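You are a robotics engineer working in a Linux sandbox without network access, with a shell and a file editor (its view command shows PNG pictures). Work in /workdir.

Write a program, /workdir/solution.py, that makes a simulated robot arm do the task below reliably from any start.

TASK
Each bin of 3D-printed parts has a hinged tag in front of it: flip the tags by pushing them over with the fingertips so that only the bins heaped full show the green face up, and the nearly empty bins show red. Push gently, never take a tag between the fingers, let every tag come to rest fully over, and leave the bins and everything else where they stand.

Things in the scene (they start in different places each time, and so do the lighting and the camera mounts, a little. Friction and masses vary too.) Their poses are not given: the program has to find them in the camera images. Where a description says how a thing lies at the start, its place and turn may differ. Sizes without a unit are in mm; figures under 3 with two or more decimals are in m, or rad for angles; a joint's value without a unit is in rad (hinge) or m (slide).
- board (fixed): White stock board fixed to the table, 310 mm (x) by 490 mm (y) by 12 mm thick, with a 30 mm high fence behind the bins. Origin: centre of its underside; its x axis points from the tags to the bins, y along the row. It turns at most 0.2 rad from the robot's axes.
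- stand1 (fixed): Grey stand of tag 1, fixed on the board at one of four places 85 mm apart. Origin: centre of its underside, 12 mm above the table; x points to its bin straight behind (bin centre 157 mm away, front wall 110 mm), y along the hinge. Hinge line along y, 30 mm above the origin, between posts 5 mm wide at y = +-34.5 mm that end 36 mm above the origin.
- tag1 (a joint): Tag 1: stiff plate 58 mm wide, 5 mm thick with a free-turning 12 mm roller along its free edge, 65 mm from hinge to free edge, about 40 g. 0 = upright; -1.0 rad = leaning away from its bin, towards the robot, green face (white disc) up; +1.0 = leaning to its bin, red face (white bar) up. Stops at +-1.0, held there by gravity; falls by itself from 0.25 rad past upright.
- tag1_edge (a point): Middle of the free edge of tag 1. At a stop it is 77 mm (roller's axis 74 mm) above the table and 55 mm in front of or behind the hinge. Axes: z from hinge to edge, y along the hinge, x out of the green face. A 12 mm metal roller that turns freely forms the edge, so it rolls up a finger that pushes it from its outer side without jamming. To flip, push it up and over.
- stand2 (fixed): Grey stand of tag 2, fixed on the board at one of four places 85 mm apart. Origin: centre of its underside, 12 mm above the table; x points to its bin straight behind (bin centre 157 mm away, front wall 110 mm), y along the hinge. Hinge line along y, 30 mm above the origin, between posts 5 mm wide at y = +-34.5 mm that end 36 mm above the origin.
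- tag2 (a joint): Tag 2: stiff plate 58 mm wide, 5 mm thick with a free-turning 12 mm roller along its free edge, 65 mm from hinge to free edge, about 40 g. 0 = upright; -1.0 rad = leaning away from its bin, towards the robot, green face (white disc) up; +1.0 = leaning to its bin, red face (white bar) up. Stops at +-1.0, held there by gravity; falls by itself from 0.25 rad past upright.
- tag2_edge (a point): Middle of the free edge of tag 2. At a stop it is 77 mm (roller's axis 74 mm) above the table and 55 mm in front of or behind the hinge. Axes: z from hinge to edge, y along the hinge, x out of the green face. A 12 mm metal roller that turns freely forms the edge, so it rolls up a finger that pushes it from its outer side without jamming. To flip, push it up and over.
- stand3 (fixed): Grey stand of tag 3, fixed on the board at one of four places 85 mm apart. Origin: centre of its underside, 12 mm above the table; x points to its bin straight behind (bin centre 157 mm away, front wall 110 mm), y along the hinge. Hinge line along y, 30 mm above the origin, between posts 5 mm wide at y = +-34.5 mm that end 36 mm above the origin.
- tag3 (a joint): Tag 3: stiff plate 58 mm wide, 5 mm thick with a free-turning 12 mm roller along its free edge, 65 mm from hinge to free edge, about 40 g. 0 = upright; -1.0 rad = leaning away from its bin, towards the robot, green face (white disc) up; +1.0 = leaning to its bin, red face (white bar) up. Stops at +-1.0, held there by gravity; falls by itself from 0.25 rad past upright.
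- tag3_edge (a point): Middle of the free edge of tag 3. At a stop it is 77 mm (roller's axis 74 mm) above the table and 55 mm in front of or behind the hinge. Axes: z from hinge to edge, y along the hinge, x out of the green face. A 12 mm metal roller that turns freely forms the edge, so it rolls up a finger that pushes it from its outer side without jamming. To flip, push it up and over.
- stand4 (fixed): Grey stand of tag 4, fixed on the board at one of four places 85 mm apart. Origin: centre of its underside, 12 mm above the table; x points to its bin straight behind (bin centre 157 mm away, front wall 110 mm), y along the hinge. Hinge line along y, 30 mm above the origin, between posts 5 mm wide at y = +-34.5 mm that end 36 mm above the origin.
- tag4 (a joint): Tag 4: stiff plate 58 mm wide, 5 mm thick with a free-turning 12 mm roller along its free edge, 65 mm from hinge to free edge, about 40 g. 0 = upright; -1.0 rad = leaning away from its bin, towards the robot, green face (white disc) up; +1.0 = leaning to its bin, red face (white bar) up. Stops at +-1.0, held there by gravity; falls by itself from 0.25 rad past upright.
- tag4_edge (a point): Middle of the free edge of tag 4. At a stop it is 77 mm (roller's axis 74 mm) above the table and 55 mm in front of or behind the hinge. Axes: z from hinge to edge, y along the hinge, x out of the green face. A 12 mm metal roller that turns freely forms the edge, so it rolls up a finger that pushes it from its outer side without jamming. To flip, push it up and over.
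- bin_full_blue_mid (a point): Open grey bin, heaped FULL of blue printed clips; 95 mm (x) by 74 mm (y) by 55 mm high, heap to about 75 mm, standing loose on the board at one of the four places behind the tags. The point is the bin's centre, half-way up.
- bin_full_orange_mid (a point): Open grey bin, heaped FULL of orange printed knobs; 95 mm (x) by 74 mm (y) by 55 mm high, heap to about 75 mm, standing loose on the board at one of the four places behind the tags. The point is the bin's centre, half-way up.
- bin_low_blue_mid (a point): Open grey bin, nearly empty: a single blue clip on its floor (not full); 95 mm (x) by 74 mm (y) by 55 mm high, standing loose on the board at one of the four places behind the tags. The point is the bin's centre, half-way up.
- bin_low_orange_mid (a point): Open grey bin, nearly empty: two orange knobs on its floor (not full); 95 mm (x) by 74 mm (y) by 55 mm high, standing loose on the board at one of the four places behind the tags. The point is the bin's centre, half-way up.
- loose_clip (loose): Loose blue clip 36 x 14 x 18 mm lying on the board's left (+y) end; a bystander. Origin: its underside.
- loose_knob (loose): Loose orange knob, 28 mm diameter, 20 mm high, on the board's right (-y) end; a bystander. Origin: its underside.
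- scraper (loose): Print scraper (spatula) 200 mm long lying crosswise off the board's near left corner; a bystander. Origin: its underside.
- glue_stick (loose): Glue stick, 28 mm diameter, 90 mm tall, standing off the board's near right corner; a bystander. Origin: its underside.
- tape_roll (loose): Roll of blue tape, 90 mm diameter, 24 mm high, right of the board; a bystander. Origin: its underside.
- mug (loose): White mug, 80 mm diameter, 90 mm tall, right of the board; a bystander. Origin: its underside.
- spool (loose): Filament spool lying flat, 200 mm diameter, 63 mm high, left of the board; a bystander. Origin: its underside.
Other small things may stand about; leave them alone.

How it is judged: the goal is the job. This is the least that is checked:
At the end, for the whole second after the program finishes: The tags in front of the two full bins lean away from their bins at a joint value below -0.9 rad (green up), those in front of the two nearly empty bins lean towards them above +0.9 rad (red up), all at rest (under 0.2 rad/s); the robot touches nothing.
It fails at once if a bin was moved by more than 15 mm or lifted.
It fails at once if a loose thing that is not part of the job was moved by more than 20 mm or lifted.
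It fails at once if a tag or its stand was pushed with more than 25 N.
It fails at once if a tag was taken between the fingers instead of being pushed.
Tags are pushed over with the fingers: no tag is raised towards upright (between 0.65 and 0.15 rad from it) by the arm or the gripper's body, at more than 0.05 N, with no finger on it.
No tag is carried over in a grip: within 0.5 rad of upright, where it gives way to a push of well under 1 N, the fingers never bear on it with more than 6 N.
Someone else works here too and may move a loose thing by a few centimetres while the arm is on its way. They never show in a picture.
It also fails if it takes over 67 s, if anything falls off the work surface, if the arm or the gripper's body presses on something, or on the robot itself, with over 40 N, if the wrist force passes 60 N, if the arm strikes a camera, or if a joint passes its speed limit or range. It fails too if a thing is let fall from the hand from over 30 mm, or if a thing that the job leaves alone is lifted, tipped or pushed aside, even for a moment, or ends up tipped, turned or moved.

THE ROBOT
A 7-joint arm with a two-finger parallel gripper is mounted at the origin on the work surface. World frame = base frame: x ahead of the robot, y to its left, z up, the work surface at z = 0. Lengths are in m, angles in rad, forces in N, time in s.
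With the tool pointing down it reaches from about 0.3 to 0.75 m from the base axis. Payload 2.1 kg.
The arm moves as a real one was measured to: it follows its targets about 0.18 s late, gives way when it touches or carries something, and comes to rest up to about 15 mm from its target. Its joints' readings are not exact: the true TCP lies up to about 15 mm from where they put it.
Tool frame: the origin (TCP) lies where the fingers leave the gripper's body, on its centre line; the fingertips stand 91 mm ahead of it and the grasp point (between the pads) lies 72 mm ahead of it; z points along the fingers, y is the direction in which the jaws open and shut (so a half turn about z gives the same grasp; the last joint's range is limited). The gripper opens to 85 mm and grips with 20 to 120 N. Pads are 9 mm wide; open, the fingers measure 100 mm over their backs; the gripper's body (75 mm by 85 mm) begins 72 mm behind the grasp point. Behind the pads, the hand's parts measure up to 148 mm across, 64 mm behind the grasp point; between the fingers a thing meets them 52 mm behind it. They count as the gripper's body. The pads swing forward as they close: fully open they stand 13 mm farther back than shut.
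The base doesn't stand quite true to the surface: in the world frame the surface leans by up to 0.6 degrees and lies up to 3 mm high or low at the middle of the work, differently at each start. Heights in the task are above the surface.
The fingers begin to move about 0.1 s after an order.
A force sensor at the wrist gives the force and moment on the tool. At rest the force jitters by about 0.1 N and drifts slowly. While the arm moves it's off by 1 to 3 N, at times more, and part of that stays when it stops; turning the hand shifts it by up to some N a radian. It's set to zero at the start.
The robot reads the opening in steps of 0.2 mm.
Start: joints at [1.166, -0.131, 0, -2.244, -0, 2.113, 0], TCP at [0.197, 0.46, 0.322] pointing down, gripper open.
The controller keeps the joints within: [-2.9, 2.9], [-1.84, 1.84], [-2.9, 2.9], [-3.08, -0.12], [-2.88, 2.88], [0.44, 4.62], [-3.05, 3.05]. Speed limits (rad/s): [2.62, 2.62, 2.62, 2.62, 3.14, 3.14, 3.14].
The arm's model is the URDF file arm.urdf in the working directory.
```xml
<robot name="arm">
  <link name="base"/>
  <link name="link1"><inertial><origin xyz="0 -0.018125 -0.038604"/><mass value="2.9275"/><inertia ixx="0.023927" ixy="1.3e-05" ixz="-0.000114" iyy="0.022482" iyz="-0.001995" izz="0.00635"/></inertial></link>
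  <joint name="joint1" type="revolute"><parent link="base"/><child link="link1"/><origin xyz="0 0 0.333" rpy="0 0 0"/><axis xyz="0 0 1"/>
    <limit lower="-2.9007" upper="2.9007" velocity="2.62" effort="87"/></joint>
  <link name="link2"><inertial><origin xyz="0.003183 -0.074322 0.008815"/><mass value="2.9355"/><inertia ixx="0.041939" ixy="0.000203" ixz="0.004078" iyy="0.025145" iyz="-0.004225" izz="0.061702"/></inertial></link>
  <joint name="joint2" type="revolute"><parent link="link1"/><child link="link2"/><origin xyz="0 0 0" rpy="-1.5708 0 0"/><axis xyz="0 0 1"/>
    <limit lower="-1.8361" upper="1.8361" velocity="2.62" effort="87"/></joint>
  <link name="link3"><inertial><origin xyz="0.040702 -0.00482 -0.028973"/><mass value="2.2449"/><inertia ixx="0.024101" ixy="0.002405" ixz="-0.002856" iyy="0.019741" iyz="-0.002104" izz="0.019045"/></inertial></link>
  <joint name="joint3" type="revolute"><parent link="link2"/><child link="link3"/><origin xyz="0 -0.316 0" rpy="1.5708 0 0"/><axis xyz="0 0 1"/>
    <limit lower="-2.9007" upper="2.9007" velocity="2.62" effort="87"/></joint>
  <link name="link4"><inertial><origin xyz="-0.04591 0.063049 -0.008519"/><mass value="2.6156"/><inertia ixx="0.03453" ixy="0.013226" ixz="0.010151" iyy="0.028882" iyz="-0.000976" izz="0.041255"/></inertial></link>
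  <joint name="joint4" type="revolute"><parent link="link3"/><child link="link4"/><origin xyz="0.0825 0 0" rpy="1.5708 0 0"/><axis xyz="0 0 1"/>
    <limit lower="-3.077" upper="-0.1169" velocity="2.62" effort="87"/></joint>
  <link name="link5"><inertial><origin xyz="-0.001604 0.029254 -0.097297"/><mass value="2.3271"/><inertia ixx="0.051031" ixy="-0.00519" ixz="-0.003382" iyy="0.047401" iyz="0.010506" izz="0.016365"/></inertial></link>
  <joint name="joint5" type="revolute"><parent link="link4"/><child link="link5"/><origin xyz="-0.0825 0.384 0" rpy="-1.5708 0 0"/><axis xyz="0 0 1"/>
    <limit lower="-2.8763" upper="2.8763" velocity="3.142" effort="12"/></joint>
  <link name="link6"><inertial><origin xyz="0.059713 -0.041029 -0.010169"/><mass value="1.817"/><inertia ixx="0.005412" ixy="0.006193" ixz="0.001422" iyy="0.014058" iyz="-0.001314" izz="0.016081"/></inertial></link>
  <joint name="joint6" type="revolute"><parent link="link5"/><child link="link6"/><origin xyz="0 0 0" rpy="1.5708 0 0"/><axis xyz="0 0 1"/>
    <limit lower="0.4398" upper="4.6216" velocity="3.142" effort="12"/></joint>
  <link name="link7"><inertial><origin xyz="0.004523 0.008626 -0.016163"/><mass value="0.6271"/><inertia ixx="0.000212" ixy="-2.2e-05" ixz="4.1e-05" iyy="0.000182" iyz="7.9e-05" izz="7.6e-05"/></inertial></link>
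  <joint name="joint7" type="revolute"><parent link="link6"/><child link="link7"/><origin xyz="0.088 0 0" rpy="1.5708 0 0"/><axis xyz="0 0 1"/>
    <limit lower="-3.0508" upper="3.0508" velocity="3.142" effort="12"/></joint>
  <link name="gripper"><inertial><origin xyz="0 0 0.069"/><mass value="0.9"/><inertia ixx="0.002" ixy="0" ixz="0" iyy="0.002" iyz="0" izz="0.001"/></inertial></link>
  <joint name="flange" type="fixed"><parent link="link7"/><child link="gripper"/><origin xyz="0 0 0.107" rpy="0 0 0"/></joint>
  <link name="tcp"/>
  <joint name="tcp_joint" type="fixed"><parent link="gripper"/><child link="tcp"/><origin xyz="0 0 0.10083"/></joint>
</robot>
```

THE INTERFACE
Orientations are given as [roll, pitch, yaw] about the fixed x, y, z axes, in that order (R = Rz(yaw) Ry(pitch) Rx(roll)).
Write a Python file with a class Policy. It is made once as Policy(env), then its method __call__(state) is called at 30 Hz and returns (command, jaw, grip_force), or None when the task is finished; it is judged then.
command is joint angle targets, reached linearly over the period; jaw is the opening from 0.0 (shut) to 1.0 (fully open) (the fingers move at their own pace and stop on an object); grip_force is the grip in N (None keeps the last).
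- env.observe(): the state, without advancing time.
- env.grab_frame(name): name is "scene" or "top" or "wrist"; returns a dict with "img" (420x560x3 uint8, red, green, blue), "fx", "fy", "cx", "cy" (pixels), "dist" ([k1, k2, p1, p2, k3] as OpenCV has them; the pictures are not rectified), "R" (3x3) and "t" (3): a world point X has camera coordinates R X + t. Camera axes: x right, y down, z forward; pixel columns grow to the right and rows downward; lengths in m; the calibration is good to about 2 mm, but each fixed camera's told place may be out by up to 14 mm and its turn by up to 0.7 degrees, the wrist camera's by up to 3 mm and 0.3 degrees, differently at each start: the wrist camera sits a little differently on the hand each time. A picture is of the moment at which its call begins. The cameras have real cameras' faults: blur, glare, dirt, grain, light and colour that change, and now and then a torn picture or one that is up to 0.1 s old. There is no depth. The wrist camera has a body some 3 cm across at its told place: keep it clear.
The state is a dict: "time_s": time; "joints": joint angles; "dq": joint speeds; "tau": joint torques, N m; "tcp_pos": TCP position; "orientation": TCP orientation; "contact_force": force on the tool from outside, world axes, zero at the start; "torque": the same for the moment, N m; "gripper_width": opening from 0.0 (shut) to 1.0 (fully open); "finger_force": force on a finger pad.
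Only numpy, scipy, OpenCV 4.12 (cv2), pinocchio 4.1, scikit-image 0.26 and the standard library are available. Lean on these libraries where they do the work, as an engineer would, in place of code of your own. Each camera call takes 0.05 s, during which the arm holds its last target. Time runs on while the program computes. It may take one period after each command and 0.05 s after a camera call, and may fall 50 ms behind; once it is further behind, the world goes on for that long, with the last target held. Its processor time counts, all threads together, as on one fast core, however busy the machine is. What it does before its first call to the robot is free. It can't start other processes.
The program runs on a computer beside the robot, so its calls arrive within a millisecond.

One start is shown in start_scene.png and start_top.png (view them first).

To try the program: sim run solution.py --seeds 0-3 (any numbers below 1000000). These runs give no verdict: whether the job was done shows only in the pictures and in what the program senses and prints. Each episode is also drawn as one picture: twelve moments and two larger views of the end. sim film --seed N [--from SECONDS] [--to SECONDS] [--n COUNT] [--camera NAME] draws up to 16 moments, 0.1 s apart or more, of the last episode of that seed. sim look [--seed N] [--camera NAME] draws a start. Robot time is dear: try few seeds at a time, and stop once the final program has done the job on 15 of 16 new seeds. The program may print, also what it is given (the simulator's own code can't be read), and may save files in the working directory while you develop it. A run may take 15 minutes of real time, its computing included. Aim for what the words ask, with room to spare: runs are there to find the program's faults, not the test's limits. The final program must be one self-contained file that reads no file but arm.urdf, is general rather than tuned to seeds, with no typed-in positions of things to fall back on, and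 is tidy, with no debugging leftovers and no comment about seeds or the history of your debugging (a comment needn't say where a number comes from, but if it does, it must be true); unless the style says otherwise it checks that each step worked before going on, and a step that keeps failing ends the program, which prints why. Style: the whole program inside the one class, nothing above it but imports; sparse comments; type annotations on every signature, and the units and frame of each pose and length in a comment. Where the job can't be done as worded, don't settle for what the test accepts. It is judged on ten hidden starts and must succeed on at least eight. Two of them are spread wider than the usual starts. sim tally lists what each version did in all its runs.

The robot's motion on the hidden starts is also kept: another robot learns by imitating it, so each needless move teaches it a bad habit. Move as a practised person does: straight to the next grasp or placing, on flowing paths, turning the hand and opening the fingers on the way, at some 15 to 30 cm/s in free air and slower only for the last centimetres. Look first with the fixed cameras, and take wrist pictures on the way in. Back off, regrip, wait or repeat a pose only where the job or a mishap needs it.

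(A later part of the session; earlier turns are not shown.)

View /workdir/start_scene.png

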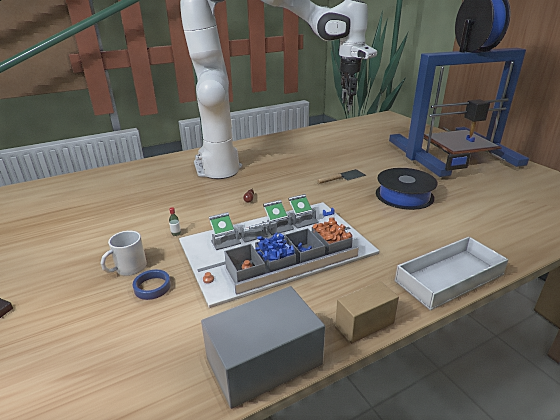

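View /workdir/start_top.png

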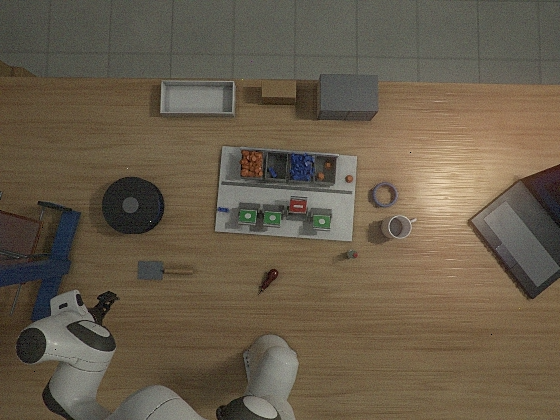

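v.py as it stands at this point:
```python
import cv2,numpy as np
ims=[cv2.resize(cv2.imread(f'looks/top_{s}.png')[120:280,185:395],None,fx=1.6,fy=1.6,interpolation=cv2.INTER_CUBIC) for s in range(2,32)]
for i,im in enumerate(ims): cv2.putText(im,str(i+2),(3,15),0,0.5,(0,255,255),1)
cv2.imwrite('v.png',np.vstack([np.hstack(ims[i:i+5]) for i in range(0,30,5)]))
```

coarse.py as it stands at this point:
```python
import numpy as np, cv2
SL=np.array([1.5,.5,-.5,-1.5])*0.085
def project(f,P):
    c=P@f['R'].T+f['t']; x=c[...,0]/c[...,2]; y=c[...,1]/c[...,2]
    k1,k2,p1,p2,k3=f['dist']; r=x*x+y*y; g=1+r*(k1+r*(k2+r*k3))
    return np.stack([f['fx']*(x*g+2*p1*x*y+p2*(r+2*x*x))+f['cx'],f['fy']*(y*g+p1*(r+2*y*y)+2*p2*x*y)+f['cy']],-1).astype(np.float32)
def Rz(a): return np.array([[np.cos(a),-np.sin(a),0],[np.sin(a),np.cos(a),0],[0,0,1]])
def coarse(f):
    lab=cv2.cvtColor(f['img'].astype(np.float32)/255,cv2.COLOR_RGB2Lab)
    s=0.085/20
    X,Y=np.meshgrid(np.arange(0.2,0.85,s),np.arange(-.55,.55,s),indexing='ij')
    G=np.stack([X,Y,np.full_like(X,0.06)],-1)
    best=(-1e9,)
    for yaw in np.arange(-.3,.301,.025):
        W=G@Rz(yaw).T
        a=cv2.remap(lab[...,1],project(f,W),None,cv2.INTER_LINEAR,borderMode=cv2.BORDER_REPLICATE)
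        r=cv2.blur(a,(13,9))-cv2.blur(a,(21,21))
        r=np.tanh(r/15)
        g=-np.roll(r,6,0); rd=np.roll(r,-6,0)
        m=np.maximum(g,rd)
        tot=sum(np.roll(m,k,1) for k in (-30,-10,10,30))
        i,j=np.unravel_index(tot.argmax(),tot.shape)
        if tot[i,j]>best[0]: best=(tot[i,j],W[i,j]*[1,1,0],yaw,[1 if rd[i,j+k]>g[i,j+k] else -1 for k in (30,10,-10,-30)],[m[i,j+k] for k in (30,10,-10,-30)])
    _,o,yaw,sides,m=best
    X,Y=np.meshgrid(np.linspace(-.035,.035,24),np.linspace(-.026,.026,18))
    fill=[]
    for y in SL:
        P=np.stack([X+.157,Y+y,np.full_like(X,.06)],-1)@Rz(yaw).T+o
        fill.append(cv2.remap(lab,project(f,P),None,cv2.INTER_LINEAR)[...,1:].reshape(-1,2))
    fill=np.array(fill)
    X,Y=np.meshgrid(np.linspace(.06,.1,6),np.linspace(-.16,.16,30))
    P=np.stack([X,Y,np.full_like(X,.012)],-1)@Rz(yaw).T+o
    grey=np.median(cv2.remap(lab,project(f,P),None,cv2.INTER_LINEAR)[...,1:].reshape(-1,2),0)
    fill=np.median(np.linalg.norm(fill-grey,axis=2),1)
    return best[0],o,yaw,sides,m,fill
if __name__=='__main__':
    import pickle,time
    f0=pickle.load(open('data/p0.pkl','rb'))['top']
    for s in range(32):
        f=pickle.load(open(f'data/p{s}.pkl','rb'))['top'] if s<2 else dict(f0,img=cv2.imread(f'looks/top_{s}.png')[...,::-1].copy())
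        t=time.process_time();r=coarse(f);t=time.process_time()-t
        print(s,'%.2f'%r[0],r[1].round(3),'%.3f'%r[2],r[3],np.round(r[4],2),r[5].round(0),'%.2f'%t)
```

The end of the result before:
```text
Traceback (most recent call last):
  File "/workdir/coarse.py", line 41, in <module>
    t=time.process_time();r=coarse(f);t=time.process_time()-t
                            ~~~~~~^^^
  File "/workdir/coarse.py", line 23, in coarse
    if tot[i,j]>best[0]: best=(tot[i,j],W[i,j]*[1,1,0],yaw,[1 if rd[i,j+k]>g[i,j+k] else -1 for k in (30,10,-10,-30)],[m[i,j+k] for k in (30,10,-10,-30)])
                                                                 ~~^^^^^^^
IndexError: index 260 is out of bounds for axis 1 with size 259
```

```bash
cd /workdir; python - <<'E'
s=open('coarse.py').read()
s=s.replace("        i,j=np.unravel","        tot[:,:31]=tot[:,-31:]=tot[:7]=tot[-7:]=0\n        i,j=np.unravel")
open('coarse.py','w').write(s)
E
python coarse.py
```

```text
0 2.58 [0.517 0.029 0.   ] 0.175 [1, -1, -1, -1] [0.85 0.6  0.58 0.56] [31. 35.  3.  3.] 0.19
1 2.12 [0.564 0.044 0.   ] -0.200 [-1, -1, -1, 1] [0.47 0.25 0.54 0.85] [32. 28.  3.  3.] 0.04
2 2.82 [ 0.492 -0.102  0.   ] -0.175 [1, -1, -1, -1] [0.82 0.66 0.67 0.67] [ 5. 30.  5. 28.] 0.04
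3 3.08 [ 0.552 -0.033  0.   ] -0.025 [-1, -1, 1, -1] [0.75 0.76 0.85 0.72] [31.  4. 29.  7.] 0.04
4 2.97 [0.533 0.016 0.   ] -0.200 [-1, -1, 1, -1] [0.71 0.72 0.86 0.68] [29.  5.  5. 27.] 0.04
5 3.10 [0.491 0.124 0.   ] -0.100 [-1, -1, -1, 1] [0.71 0.74 0.73 0.92] [39. 36.  3.  2.] 0.04
6 2.96 [ 0.471 -0.093  0.   ] -0.075 [-1, -1, 1, -1] [0.73 0.73 0.76 0.74] [31.  3. 25.  3.] 0.04
7 3.18 [ 0.472 -0.009  0.   ] -0.150 [-1, -1, -1, 1] [0.76 0.77 0.77 0.89] [34.  5. 32.  4.] 0.04
8 2.79 [0.5   0.045 0.   ] 0.050 [-1, -1, 1, -1] [0.66 0.68 0.79 0.66] [ 4. 25. 23.  3.] 0.04
9 3.43 [0.527 0.039 0.   ] 0.125 [1, -1, -1, -1] [0.94 0.83 0.84 0.82] [ 6. 43.  7. 39.] 0.04
10 3.06 [0.56  0.008 0.   ] -0.150 [1, -1, -1, -1] [0.85 0.73 0.74 0.74] [35.  5. 33.  4.] 0.04
11 3.08 [ 0.482 -0.043  0.   ] -0.200 [-1, -1, -1, 1] [0.74 0.75 0.74 0.85] [34.  5.  5. 40.] 0.04
12 3.13 [0.495 0.143 0.   ] -0.150 [-1, -1, -1, 1] [0.73 0.74 0.73 0.92] [36.  5. 41.  5.] 0.04
13 2.86 [0.544 0.136 0.   ] -0.100 [-1, -1, -1, 1] [0.66 0.64 0.67 0.89] [ 2. 29.  4. 28.] 0.04
14 3.15 [ 0.543 -0.003  0.   ] 0.100 [-1, 1, -1, -1] [0.73 0.92 0.76 0.74] [ 4. 31. 30.  4.] 0.04
15 2.94 [0.554 0.116 0.   ] -0.225 [-1, -1, -1, 1] [0.66 0.68 0.68 0.91] [34.  4.  4. 36.] 0.04
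16 2.89 [0.491 0.114 0.   ] -0.050 [-1, -1, 1, -1] [0.64 0.66 0.92 0.67] [ 5. 36. 36.  5.] 0.04
17 3.22 [ 0.522 -0.08   0.   ] -0.100 [-1, -1, 1, -1] [0.79 0.79 0.87 0.77] [29.  2.  2. 35.] 0.04
18 3.60 [0.535 0.159 0.   ] -0.200 [-1, 1, -1, -1] [0.89 0.92 0.9  0.9 ] [46. 49.  5.  5.] 0.04
19 2.92 [ 0.482 -0.009  0.   ] -0.175 [-1, -1, 1, -1] [0.71 0.71 0.76 0.73] [27.  4.  4. 31.] 0.04
20 2.93 [ 0.522 -0.032  0.   ] -0.025 [-1, -1, 1, -1] [0.68 0.69 0.86 0.69] [ 6. 41. 37.  5.] 0.04
21 2.80 [0.509 0.149 0.   ] -0.150 [-1, 1, -1, -1] [0.65 0.8  0.68 0.68] [30.  6.  5. 29.] 0.04
22 2.96 [0.538 0.059 0.   ] 0.050 [-1, -1, 1, -1] [0.71 0.73 0.79 0.73] [35.  4. 33.  5.] 0.04
23 2.98 [0.501 0.161 0.   ] -0.200 [-1, -1, -1, 1] [0.72 0.73 0.72 0.81] [30.  5. 34.  6.] 0.04
24 2.98 [ 0.516 -0.066  0.   ] -0.050 [-1, -1, 1, -1] [0.72 0.71 0.85 0.71] [26. 28.  7.  7.] 0.04
25 2.89 [0.502 0.02  0.   ] -0.025 [-1, 1, -1, -1] [0.67 0.86 0.68 0.68] [ 3. 25.  3. 32.] 0.03
26 2.88 [ 0.485 -0.084  0.   ] 0.050 [-1, 1, -1, -1] [0.64 0.86 0.69 0.69] [ 2. 24.  1. 33.] 0.04
27 2.96 [0.51  0.015 0.   ] -0.100 [-1, 1, -1, -1] [0.7  0.84 0.71 0.71] [ 6. 33. 33.  5.] 0.04
28 2.69 [ 0.46  -0.043  0.   ] -0.200 [-1, 1, -1, -1] [0.63 0.78 0.63 0.65] [ 5.  5. 29. 26.] 0.04
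29 2.96 [ 0.48  -0.029  0.   ] -0.075 [-1, 1, -1, -1] [0.69 0.87 0.7  0.69] [ 7. 31.  7. 32.] 0.04
30 2.70 [0.475 0.044 0.   ] 0.025 [-1, -1, -1, 1] [0.59 0.61 0.6  0.9 ] [35.  2. 32.  3.] 0.04
31 2.80 [0.544 0.06  0.   ] -0.050 [-1, -1, 1, -1] [0.64 0.66 0.84 0.66] [ 4. 31.  4. 33.] 0.04
```

```bash
cd /workdir; cat coarse.py | sed '/^if __name__/,$d' > probe2.py; cat >> probe2.py <<'E'
import pinocchio as pin, pickle
class Policy:
    def __init__(s,env):
        s.env=env; s.m=pin.buildModelFromUrdf('arm.urdf'); s.d=s.m.createData(); s.f=s.m.getFrameId('tcp')
        r=coarse(env.grab_frame('top')); s.o,s.yaw=r[1],r[2]; print(r)
        st=env.observe(); s.q=st['joints'].copy(); s.log=[]; s.fr=[]; s.g=s.run(st); s.st=st
    def ik(s,p,yaw):
        R=Rz(yaw)@np.diag([1.,-1,-1]); p=p+[0,0,.091]
        for _ in range(4):
            J=pin.computeFrameJacobian(s.m,s.d,s.q,s.f,pin.LOCAL_WORLD_ALIGNED); M=pin.updateFramePlacement(s.m,s.d,s.f)
            e=np.r_[p-M.translation,pin.log3(R@M.rotation.T)]
            k=[0,1,3,4,5,6]; s.q[k]+=np.linalg.solve(J[:,k],e)
        return s.q.copy()
    def run(s,st):
        p=st['tcp_pos']-[0,0,.091]; y=st['orientation'][2]
        B=lambda *v: s.o+Rz(s.yaw)@np.array(v)
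        for tgt,T in [(B(-.08,.1275,.16),2.2),(B(-.08,.1275,.11),.8),(B(.03,.1275,.12),1),(B(.08,.0425,.12),1),(B(-.03,.0425,.12),1),(B(-.08,-.1275,.12),1.3),(B(.03,-.1275,.16),1)]:
            t0=s.st['time_s'];n=0
            while (t:=s.st['time_s']-t0)<T+.7:
                u=min(1,(t+1/30)/T);u=u**3*(10-15*u+6*u*u)
                ref=p+u*(tgt-p); q=s.ik(ref,y+u*(s.yaw-y))
                s.log.append((s.st,ref,q)); yield q,0.0,20
                n+=1
                if n%6==0:
                    st=s.env.observe(); s.fr.append((st,s.env.grab_frame('wrist'))); s.st=s.env.observe()
            p,y=tgt,s.yaw
        pickle.dump((s.o,s.yaw,s.log,s.fr),open('/workdir/data/m0.pkl','wb'))
    def __call__(s,st):
        s.st=st; return next(s.g,None)
E
sim run probe2.py --seeds 0; cat > v.py <<'E'
import pickle,cv2,numpy as np
o,yaw,log,fr=pickle.load(open('data/m0.pkl','rb'))
print(len(fr))
ims=[]
for i in [3,4,5,6,7,10,14,16,18,20,24,27,31,34,38,41,45,48,50,len(fr)-1]:
    im=cv2.resize(fr[i][1]['img'],(420,315));cv2.putText(im,'%d %.2f'%(i,fr[i][0]['time_s']),(3,15),0,0.5,(0,255,255),1);ims.append(im)
cv2.imwrite('v.png',np.vstack([np.hstack(ims[i:i+4]) for i in range(0,20,4)])[...,::-1])
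for st,ref,q in log[::5]: print('%.2f'%st['time_s'],(ref*1e3).round(),((st['tcp_pos']-[0,0,.091]-ref)*1e3).round(1),((st['joints']-q)*1e3).round(),st['contact_force'].round(1),round(st['gripper_width'],2))
E
python v.py
```

View /workdir/v.png

```text
seed 0: ran (14.91 s, 0.14 s of it while the program computed)
  peaks (forces smoothed over 0.04 s; joint_speed as a share of its limit): {'wrist_N': 1.47, 'joint_speed': 0.29}
  printed:
    (np.float32(2.1196241), array([0.56429432, 0.04427457, 0.        ]), np.float64(-0.1999999999999999), [-1, -1, -1, 1], [np.float32(0.4725796), np.float32(0.25006878), np.float32(0.5446858), np.float32(0.85229)], array([31.82378  , 28.169968 ,  3.0530438,  2.492806 ], dtype=float32))
seed 0 drawn, picture: /workdir/pics/film_3_0.png
1 run
53
0.13 [197. 460. 232.] [-0.  0.  0.] [ 0. -1.  0. -1.  0.  2. -0.] [-0.1 -0.1  0. ] 1.0
0.30 [199. 458. 231.] [-2.   1.8  0.5] [ 5.  1. -0.  2.  0.  0. -4.] [-0.1 -0.1 -0.3] 0.9
0.52 [213. 446. 228.] [-14.1  13.1   3.6] [ 37.  13.  -0.  24.   0.  -9. -28.] [-0.7  0.5 -0.7] 0.52
0.73 [243. 419. 221.] [-29.   31.    8.5] [ 84.  34.  -3.  61.   0. -30. -64.] [-2.2 -0.1  0.4] 0.14
0.95 [289. 379. 211.] [-40.5  46.4   9.7] [130.  43.  -8.  77.   0. -48. -94.] [-0.1 -1.3 -1.4] 0.0
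1.17 [345. 330. 198.] [-46.7  53.9  11.1] [ 158.   20.  -12.   56.    0.  -52. -109.] [ 3.5 -1.6 -1.6] 0.0
1.38 [402. 280. 185.] [-49.3  50.7  14.6] [ 161.  -34.  -16.    5.    0.  -48. -121.] [3.8 1.5 0.4] 0.0
1.55 [442. 246. 176.] [-49.4  43.   17. ] [ 146.  -75.  -19.  -38.    0.  -39. -127.] [ 2.8 -0.4  1. ] 0.0
1.77 [481. 211. 167.] [-45.   27.2  11.2] [ 106.  -96.  -20.  -85.    0.  -10. -117.] [ 2.8 -0.4 -1.6] 0.0
1.98 [504. 192. 162.] [-30.8  12.3   6.4] [ 63. -76. -20. -78.   0.   3. -88.] [ 3.9 -4.7 -0. ] 0.0
2.20 [511. 185. 160.] [-14.8  -0.1   2.1] [ 29. -41. -20. -46.   0.   5. -50.] [ 3.3 -5.4 -0. ] 0.0
2.42 [511. 185. 160.] [-6.5 -4.5 -0.1] [ 16. -20. -20. -26.   0.   5. -27.] [ 4.2 -4.7 -0.4] 0.0
2.63 [511. 185. 160.] [-5.7 -3.1  0.2] [ 16. -18. -18. -23.   0.   5. -19.] [ 3.9 -4.6 -0.2] 0.0
2.80 [511. 185. 160.] [-5.7 -2.7  0.3] [ 16. -18. -17. -22.   0.   5. -17.] [ 4.1 -4.6 -0.3] 0.0
3.02 [511. 185. 160.] [-5.7 -2.7  0.3] [ 16. -18. -17. -22.   0.   5. -17.] [ 3.9 -4.9 -0.1] 0.0
3.18 [511. 185. 157.] [-5.7 -2.7  3.5] [ 16. -22. -17. -19.   0.  -3. -17.] [ 4.  -4.7 -0.4] 0.0
3.40 [511. 185. 137.] [-5.7 -2.7 21.5] [ 16. -49. -17.  -1.   0. -49. -17.] [ 3.4 -5.1  0.8] 0.0
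3.62 [511. 185. 115.] [-2.  -1.4 28. ] [ 16. -51. -17.  14.   0. -68. -17.] [ 3.4 -5.  -1.2] 0.0
3.83 [511. 185. 110.] [ 0.6 -0.5  9.3] [ 16. -12. -17.  13.   0. -32. -17.] [ 4.7 -4.9 -0.3] 0.0
4.05 [511. 185. 110.] [ 1.4 -0.3  0.3] [ 16.   6. -17.  12.   0. -15. -17.] [ 4.  -4.5 -0.6] 0.0
4.22 [511. 185. 110.] [ 1.6 -0.2  0.3] [ 16.   6. -17.  12.   0. -14. -17.] [ 4.1 -4.5  0. ] 0.0
4.43 [511. 185. 110.] [ 1.7 -0.2  0.4] [ 16.   6. -17.  12.   0. -14. -17.] [ 3.9 -4.4 -0.2] 0.0
4.65 [513. 185. 110.] [-0.4  0.2  0.2] [ 18.   2. -17.   5.   0. -11. -15.] [ 4.  -4.4 -0.2] 0.0
4.87 [537. 180. 112.] [-23.1   3.9  -1.9] [ 38. -47. -17. -71.   0.  17.   7.] [ 4.  -4.7 -0.1] 0.0
5.08 [578. 172. 116.] [-49.    6.9  -0.5] [  54. -120.  -17. -181.    0.   71.   42.] [ 3.8 -5.  -1.4] 0.0
5.30 [611. 165. 119.] [-45.4   5.    2.9] [  45. -127.  -17. -189.    0.   82.   51.] [ 5.  -5.8 -0.4] 0.0
5.47 [619. 163. 120.] [-25.7   0.2   3.2] [  28.  -81.  -17. -121.    0.   58.   38.] [ 3.7 -5.3  0.2] 0.0
5.68 [619. 163. 120.] [-7.8 -2.3  0.6] [ 17. -30. -17. -48.   0.  33.  27.] [ 4.9 -4.6  0.5] 0.0
5.90 [619. 163. 120.] [-5.3 -0.5 -0.2] [ 17. -20. -15. -34.   0.  27.  27.] [ 4.1 -5.1  0.1] 0.0
6.12 [619. 163. 120.] [-5.  -0.   0.5] [ 17. -20. -15. -32.   0.  25.  27.] [ 4.  -4.7 -0.2] 0.0
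6.33 [619. 163. 120.] [-5.1  0.2  0.5] [ 17. -20. -15. -32.   0.  25.  27.] [ 4.  -4.7 -0.2] 0.0
6.55 [624. 150. 120.] [-9.4 12.7  0.6] [ 38. -23. -15. -37.   0.  26.  48.] [ 3.4 -4.8 -0.3] 0.0
6.72 [632. 125. 120.] [-15.9  30.9   0.9] [ 67. -31. -15. -49.   0.  30.  77.] [ 4.4 -4.4  0.8] 0.0
6.93 [644.  90. 120.] [-18.8  37.3   1.6] [ 76. -43. -15. -66.   0.  36.  89.] [ 3.6 -3.9  1.1] 0.0
7.15 [651.  71. 120.] [-12.9  17.1   1.8] [ 43. -39. -15. -60.   0.  34.  60.] [ 4.8 -4.2  1.6] 0.0
7.37 [651.  70. 120.] [-6.5 -1.2  1.2] [ 14. -26. -15. -42.   0.  28.  30.] [ 4.4 -5.4  0.1] 0.0
7.58 [651.  70. 120.] [-5.4 -0.7  0.9] [ 12. -22. -12. -36.   0.  26.  26.] [ 4.5 -4.6 -0.3] 0.0
7.80 [651.  70. 120.] [-5.4  0.4  1. ] [ 12. -22. -11. -35.   0.  25.  26.] [ 4.3 -4.5 -0.1] 0.0
7.97 [651.  70. 120.] [-5.3  0.4  1.1] [ 12. -22. -11. -35.   0.  25.  26.] [ 4.1 -4.7 -0.2] 0.0
8.18 [647.  71. 120.] [-1.5 -0.4  1.1] [ 10. -12. -11. -18.   0.  19.  25.] [ 4.2 -4.7 -0.1] 0.0
8.40 [620.  76. 120.] [25.6 -5.2  1. ] [ -3.  63.  -9.  97.   0. -23.  11.] [ 4.3 -5.2  0.9] 0.0
8.62 [578.  85. 120.] [52.9 -8.8 -3.9] [-22. 147.  -4. 213.   0. -72. -12.] [ 4.8 -6.4 -1.2] 0.0
8.83 [548.  91. 120.] [46.9 -5.3 -5. ] [-20. 133.  -1. 184.   0. -64. -29.] [ 3.2 -4.2 -1.8] 0.0
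9.05 [543.  92. 120.] [19.6  0.  -1.9] [ -5.  59.  -1.  82.   0. -37. -21.] [ 2.2 -5.3  0.4] 0.0
9.22 [543.  92. 120.] [ 8.7  0.  -0.6] [ -2.  28.  -1.  41.   0. -25. -18.] [ 3.2 -5.6 -0.5] 0.0
9.43 [543.  92. 120.] [ 6.3 -0.4 -1.3] [ -2.  22.  -1.  30.   0. -19. -18.] [ 4.  -4.4 -0. ] 0.0
9.65 [543.  92. 120.] [ 6.1 -0.4 -1.6] [ -2.  22.  -1.  29.   0. -17. -18.] [ 4.1 -4.9 -0.1] 0.0
9.87 [543.  91. 120.] [ 6.5  0.2 -1.6] [ -1.  23.  -1.  31.   0. -18. -17.] [ 4.  -4.8 -0.3] 0.0
10.08 [535.  77. 120.] [13.7 14.7 -2. ] [ 23.  49.  -1.  65.   0. -27.   7.] [ 4.2 -4.3 -0.1] 0.0
10.30 [516.  39. 120.] [27.6 41.4 -3.7] [ 72.  95.  -1. 122.   0. -40.  73.] [ 4.5 -4.3  0.4] 0.0
10.47 [496.   2. 120.] [36.2 52.7 -4.3] [101. 116.  -2. 145.   0. -44. 117.] [ 5.4 -2.8 -0.4] 0.0
10.68 [474. -40. 120.] [36.1 44.4 -3.8] [100. 105.  -7. 127.  -0. -39. 122.] [ 5.4 -5.3  2.6] 0.0
10.90 [462. -62. 120.] [23.2 21.1 -2.8] [ 59.  68. -10.  80.   0. -29.  82.] [ 5.  -6.4 -0.5] 0.0
11.12 [461. -65. 120.] [10.   2.7 -2. ] [ 18.  36. -10.  41.   0. -20.  38.] [ 2.9 -6.4 -0.5] 0.0
11.33 [461. -65. 120.] [ 6.7  0.9 -2. ] [ 13.  27. -10.  30.   0. -16.  30.] [ 3.5 -4.9 -0.3] 0.0
11.55 [461. -65. 120.] [ 6.5  1.  -2.2] [ 13.  27. -10.  29.   0. -15.  29.] [ 4.  -4.7 -0.2] 0.0
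11.72 [461. -65. 120.] [ 6.5  1.  -2.2] [ 13.  27. -10.  29.   0. -15.  29.] [ 3.8 -4.8 -0.3] 0.0
11.93 [464. -66. 121.] [ 2.7  1.7 -3.6] [ 14.  19. -10.  15.   0.  -9.  29.] [ 4.  -4.8 -0.2] 0.0
12.15 [492. -71. 132.] [-24.1   7.2 -13.4] [ 17. -37. -10. -85.   0.  37.  32.] [ 3.9 -4.9 -1.3] 0.0
12.37 [534. -80. 147.] [-48.6  13.2 -14.7] [  22. -117.  -10. -198.    0.   97.   35.] [ 3.6 -3.9 -1.3] 0.0
12.58 [563. -86. 158.] [-41.   12.   -4.8] [  20. -120.  -10. -180.    0.   87.   34.] [ 4.5 -4.1  0.5] 0.0
12.80 [568. -87. 160.] [-15.4   6.3   1.6] [ 17. -57. -10. -79.   0.  45.  31.] [ 4.1 -4.6  0.4] 0.0
12.97 [568. -87. 160.] [-5.9  4.3  0.4] [ 16. -26. -10. -39.   0.  30.  30.] [ 4.8 -5.2  0.7] 0.0
13.18 [568. -87. 160.] [-4.   4.  -0.8] [ 16. -18. -10. -30.   0.  27.  30.] [ 4.  -4.6  0.1] 0.0
13.40 [568. -87. 160.] [-3.8  4.  -0.4] [ 16. -18. -10. -29.   0.  25.  30.] [ 3.8 -4.9  0.1] 0.0
```

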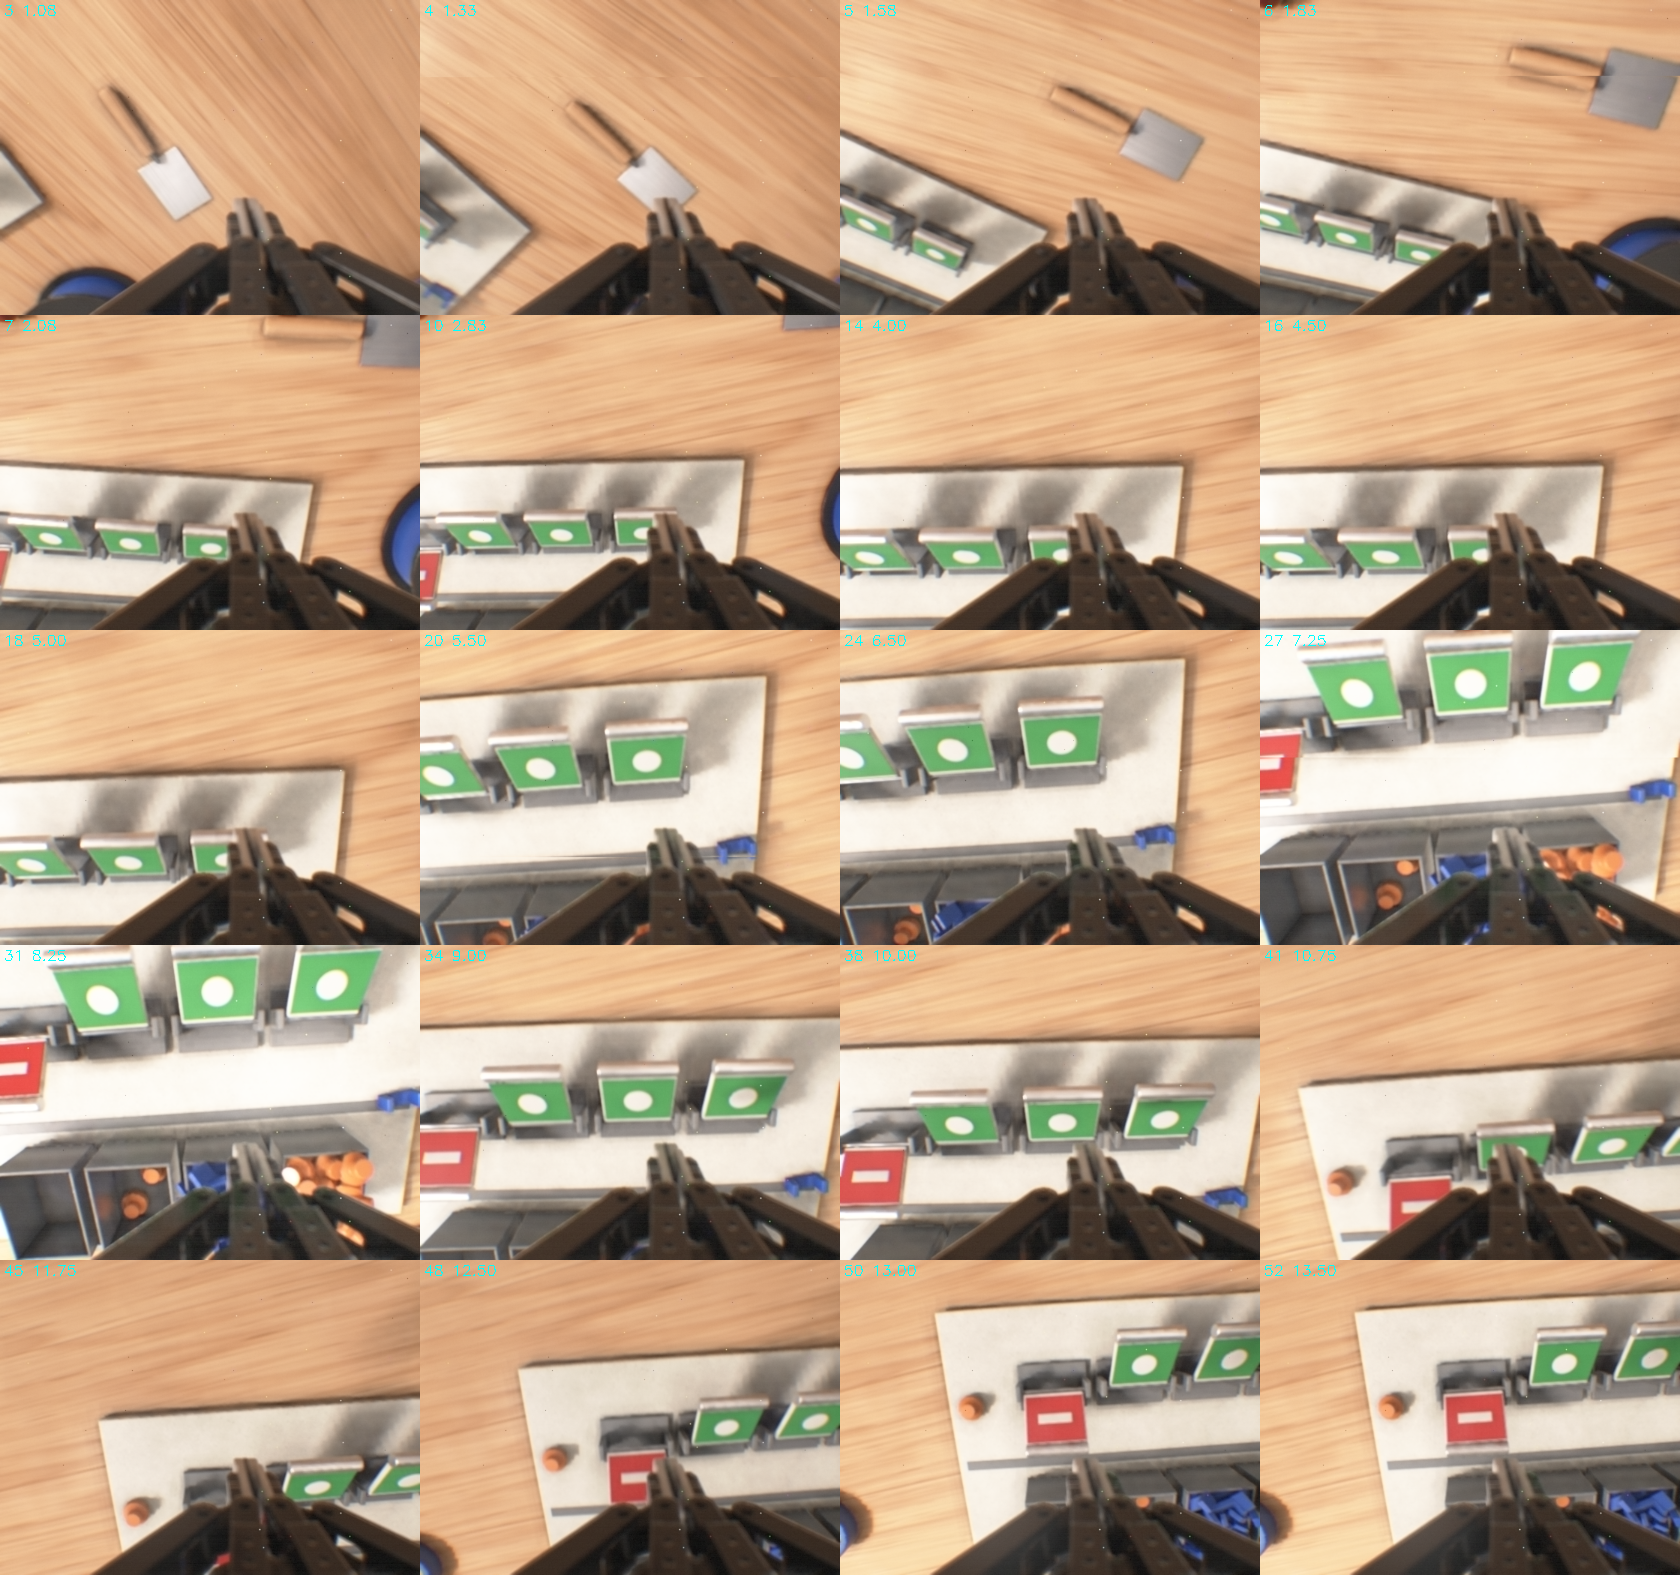

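```bash
cd /workdir; cat > fit.py <<'E'
import pickle,cv2,numpy as np
from coarse import *
from scipy.optimize import least_squares
o,yaw,log,fr=pickle.load(open('data/m0.pkl','rb'))
t=np.array([l[0]['time_s'] for l in log]);q=np.array([l[0]['joints'] for l in log]);dq=np.array([l[0]['dq'] for l in log]);c=np.array([l[2] for l in log])
tt=np.ravel(np.c_[t[1:],t[1:]+1/30-1e-4]);
for j in (0,1,3,5,6):
    cc=np.ravel(np.c_[c[:-1,j],c[1:,j]]); best=[]
    for d in np.arange(0,.1,.01):
        e=np.interp(t-d,tt,cc)-q[:,j]; m=abs(dq[:,j])>.03
        A=np.c_[dq[m,j],np.sign(dq[m,j]),np.ones(m.sum())]; x=np.linalg.lstsq(A,e[m],rcond=None)[0]
        best.append((np.std(A@x-e[m]),d,x.round(4)))
    print(j,min(best,key=lambda b:b[0]))
# disc triangulation
import pinocchio as pin
for i in (10,16,22,28,36,45,52):
    st,f=fr[i]; R=pin.rpy.rpyToMatrix(st['orientation']); print(i,R.T@(-f['R'].T@f['t']-st['tcp_pos']))
for i in (4,5,6,7):
    st,f=fr[i]; R=pin.rpy.rpyToMatrix(st['orientation']); print(i,R.T@(-f['R'].T@f['t']-st['tcp_pos']))
cv2.imwrite('v.png',cv2.resize(np.vstack([np.hstack([fr[i][1]['img'] for i in (29,36)]),np.hstack([fr[i][1]['img'] for i in (52,16)])]),None,fx=1.6,fy=1.6,interpolation=cv2.INTER_CUBIC)[...,::-1])
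E
python fit.py
```

View /workdir/v.png

```text
0 (np.float64(0.0053212871909479095), np.float64(0.08), array([ 0.0846,  0.0085, -0.0064]))
1 (np.float64(0.011696617970939719), np.float64(0.09), array([ 0.1624,  0.0176, -0.0054]))
3 (np.float64(0.007593721070177987), np.float64(0.09), array([ 0.1502,  0.026 , -0.0018]))
5 (np.float64(0.007733329952071484), np.float64(0.09), array([ 0.1029,  0.0225, -0.0059]))
6 (np.float64(0.005780401286700007), np.float64(0.07), array([ 0.1325,  0.0218, -0.0016]))
10 [-0.080894    0.02230307 -0.08074934]
16 [-0.08089148  0.02230491 -0.08075186]
22 [-0.08089117  0.02230674 -0.08075215]
28 [-0.08089156  0.02230615 -0.08075162]
36 [-0.08089056  0.02230644 -0.08075433]
45 [-0.08089127  0.02230233 -0.08075176]
52 [-0.08089196  0.02230231 -0.08075366]
4 [-0.08089213  0.02230439 -0.08075289]
5 [-0.08089066  0.02230198 -0.08075262]
6 [-0.08089075  0.02230496 -0.08075372]
7 [-0.0808916   0.022304   -0.08075301]
```

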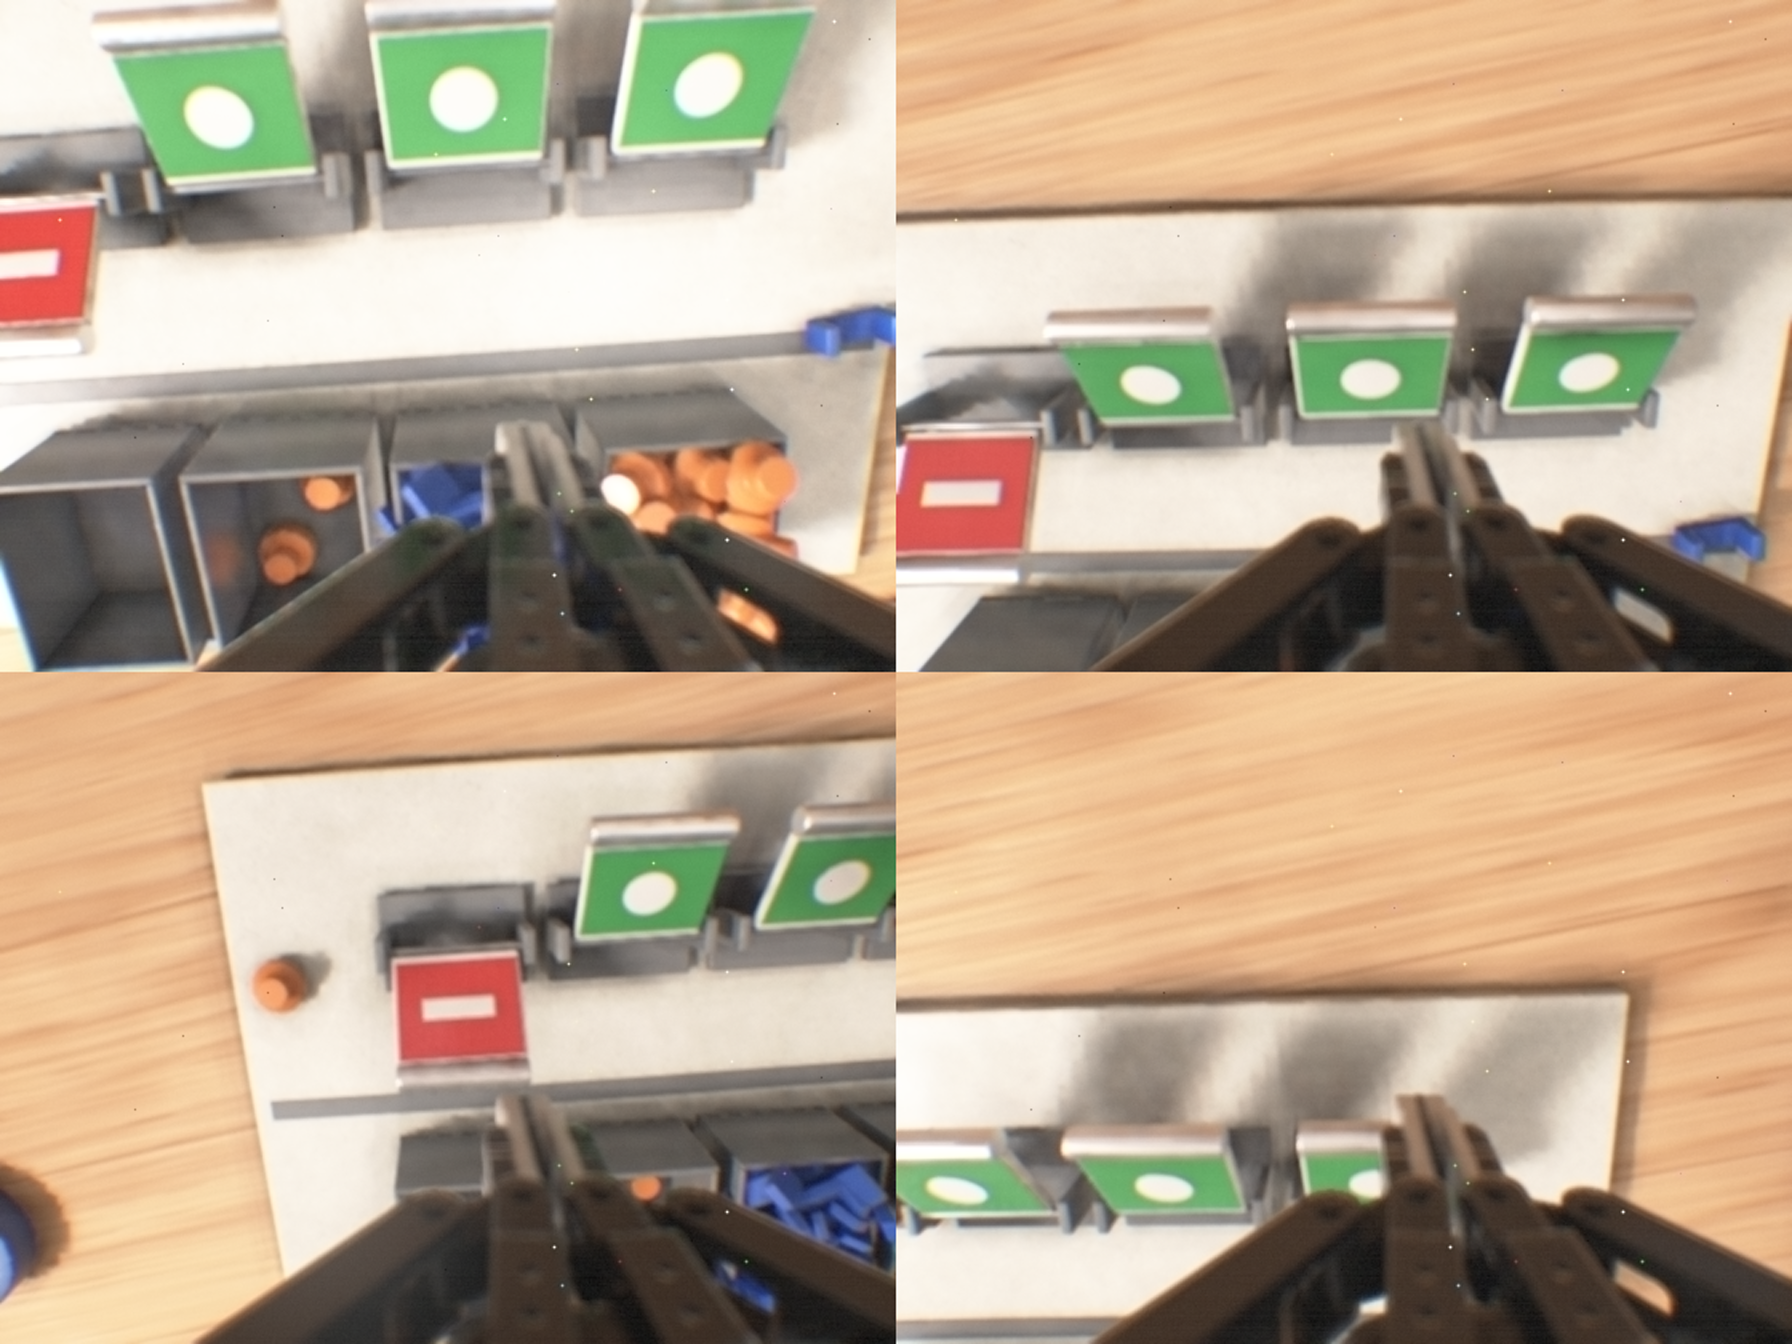

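```bash
cd /workdir; cat > mk.py <<'E'
import pickle,cv2,numpy as np
from coarse import *
from scipy.optimize import least_squares
o,yaw,log,fr=pickle.load(open('data/m0.pkl','rb'))
sides=[-1,-1,-1,1]
def mk(p,k,s,r=.0275,h=.003):
    return p[:3]+Rz(p[3])@np.array([s*(r*np.sin(1)-h*np.cos(1)),SL[k],.042+r*np.cos(1)+h*np.sin(1)])
obs=[]
for i,(st,f) in enumerate(fr):
    a=cv2.GaussianBlur(cv2.cvtColor(f['img'],cv2.COLOR_RGB2Lab)[...,1].astype(np.float32)-128,(0,0),1)
    K=np.array([[f['fx'],0,f['cx']],[0,f['fy'],f['cy']],[0,0,1]]);C=-f['R'].T@f['t']
    for s,th in((-1,18),(1,28)):
        cs,h=cv2.findContours((s*a>th).astype(np.uint8),cv2.RETR_CCOMP,cv2.CHAIN_APPROX_NONE)
        for c,hh in zip(cs,h[0] if h is not None else []):
            if hh[3]<0 or cv2.contourArea(c)<60: continue
            m=cv2.moments(c);uv=cv2.undistortPoints(np.array([[[m['m10']/m['m00'],m['m01']/m['m00']]]]),K,np.array(f['dist']))[0,0]
            d=f['R'].T@np.r_[uv,1];d/=np.linalg.norm(d);X=C+d*(.06-C[2])/d[2]
            e=[np.linalg.norm(X-mk(np.r_[o,yaw],k,s)) for k in range(4)];k=np.argmin(e)
            if e[k]<.04 and sides[k]==s:
                n=Rz(yaw)@[-s*np.cos(1),0,np.sin(1)];D=np.linalg.norm(X-C);ca=(f['R']@d)[2]
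                obs.append((i,k,s,C,d,m['m00']*D*D*ca**3/f['fx']**2/abs(n@d)*1e6,np.linalg.norm(st['dq'])))
def res(p,obs): return np.array([(lambda v:v-d*(v@d))(mk(p,k,s,p[4])-C) for i,k,s,C,d,*_ in obs])
still=[b for b in obs if b[6]<.05]
r=least_squares(lambda p:res(p,still).ravel(),np.r_[o,yaw,.0275]);print(o,yaw,r.x)
for b,e in zip(obs,res(r.x,obs)): 
    if b[0]<24 or b[2]>0: print(b[:3],(e*1e3).round(1),'area %.0f v %.2f'%b[5:])
E
python mk.py
```

```text
[0.56429432 0.04427457 0.        ] -0.1999999999999999 [ 0.56254109  0.03265191  0.01105599 -0.16251714  0.02812237]
(8, np.int64(2), -1) [-3.8 -0.6 -1.3] area 610 v 0.16
(8, np.int64(1), -1) [-3.5 -1.8 -1.1] area 566 v 0.16
(9, np.int64(2), -1) [-3.8 -0.6 -1.3] area 607 v 0.03
(9, np.int64(1), -1) [-3.5 -1.6 -1.2] area 572 v 0.03
(10, np.int64(2), -1) [-3.7 -0.5 -1.3] area 583 v 0.00
(10, np.int64(1), -1) [-3.5 -1.6 -1.2] area 565 v 0.00
(11, np.int64(2), -1) [-3.8 -0.5 -1.3] area 587 v 0.00
(11, np.int64(1), -1) [-3.6 -1.6 -1.2] area 564 v 0.00
(12, np.int64(2), -1) [-3.7 -1.7 -0.5] area 565 v 0.22
(12, np.int64(1), -1) [-3.3 -2.6 -0.7] area 550 v 0.22
(13, np.int64(2), -1) [-3.9 -1.1 -1. ] area 620 v 0.33
(13, np.int64(1), -1) [-3.4 -2.4 -0.8] area 573 v 0.33
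(14, np.int64(2), -1) [-3.7 -1.7 -0.4] area 621 v 0.05
(14, np.int64(1), -1) [-3.3 -3.1 -0.5] area 581 v 0.05
(15, np.int64(2), -1) [-3.8 -1.4 -0.7] area 620 v 0.00
(15, np.int64(1), -1) [-3.4 -2.8 -0.6] area 570 v 0.00
(16, np.int64(2), -1) [-3.8 -1.4 -0.7] area 628 v 0.00
(16, np.int64(1), -1) [-3.4 -2.8 -0.6] area 577 v 0.00
(17, np.int64(2), -1) [-3.8 -1.4 -0.7] area 626 v 0.00
(17, np.int64(1), -1) [-3.4 -2.7 -0.7] area 578 v 0.00
(18, np.int64(2), -1) [-3.6 -1.1 -0.8] area 630 v 0.26
(18, np.int64(1), -1) [-3.2 -2.5 -0.6] area 577 v 0.26
(19, np.int64(2), -1) [-2.4  0.2 -0.9] area 566 v 0.83
(19, np.int64(1), -1) [-2.3 -1.  -0.4] area 541 v 0.83
(19, np.int64(0), -1) [-1.6 -2.  -0.7] area 535 v 0.83
(20, np.int64(2), -1) [-1.7  1.2 -1.1] area 504 v 0.61
(20, np.int64(1), -1) [-1.6  0.3 -0.4] area 506 v 0.61
(20, np.int64(0), -1) [-1.2 -0.5 -0.3] area 499 v 0.61
(21, np.int64(1), -1) [-1.4  0.8 -0.4] area 505 v 0.11
(21, np.int64(0), -1) [-1.2  0.  -0.2] area 487 v 0.11
(22, np.int64(1), -1) [-1.4  0.8 -0.4] area 502 v 0.01
(22, np.int64(0), -1) [-1.2  0.1 -0.2] area 486 v 0.01
(23, np.int64(1), -1) [-1.4  0.8 -0.4] area 500 v 0.00
(23, np.int64(0), -1) [-1.1  0.1 -0.2] area 482 v 0.00
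(34, np.int64(3), 1) [-2.1  0.8 -1.4] area 396 v 0.63
(35, np.int64(3), 1) [-2.2  0.2 -1.2] area 371 v 0.12
(36, np.int64(3), 1) [-2.2  0.1 -1.1] area 370 v 0.01
(37, np.int64(3), 1) [-2.2  0.1 -1.1] area 370 v 0.00
(38, np.int64(3), 1) [-2.2  0.1 -1.1] area 370 v 0.01
(39, np.int64(3), 1) [-2.2  0.1 -1.1] area 389 v 0.27
(40, np.int64(3), 1) [-1.2 -0.4 -0.3] area 366 v 0.74
(49, np.int64(3), 1) [-0.2  2.7 -0.3] area 392 v 0.63
(50, np.int64(3), 1) [3.7 2.5 1. ] area 388 v 0.11
(51, np.int64(3), 1) [3.8 2.4 1. ] area 384 v 0.01
(52, np.int64(3), 1) [3.8 2.5 1. ] area 389 v 0.00
```

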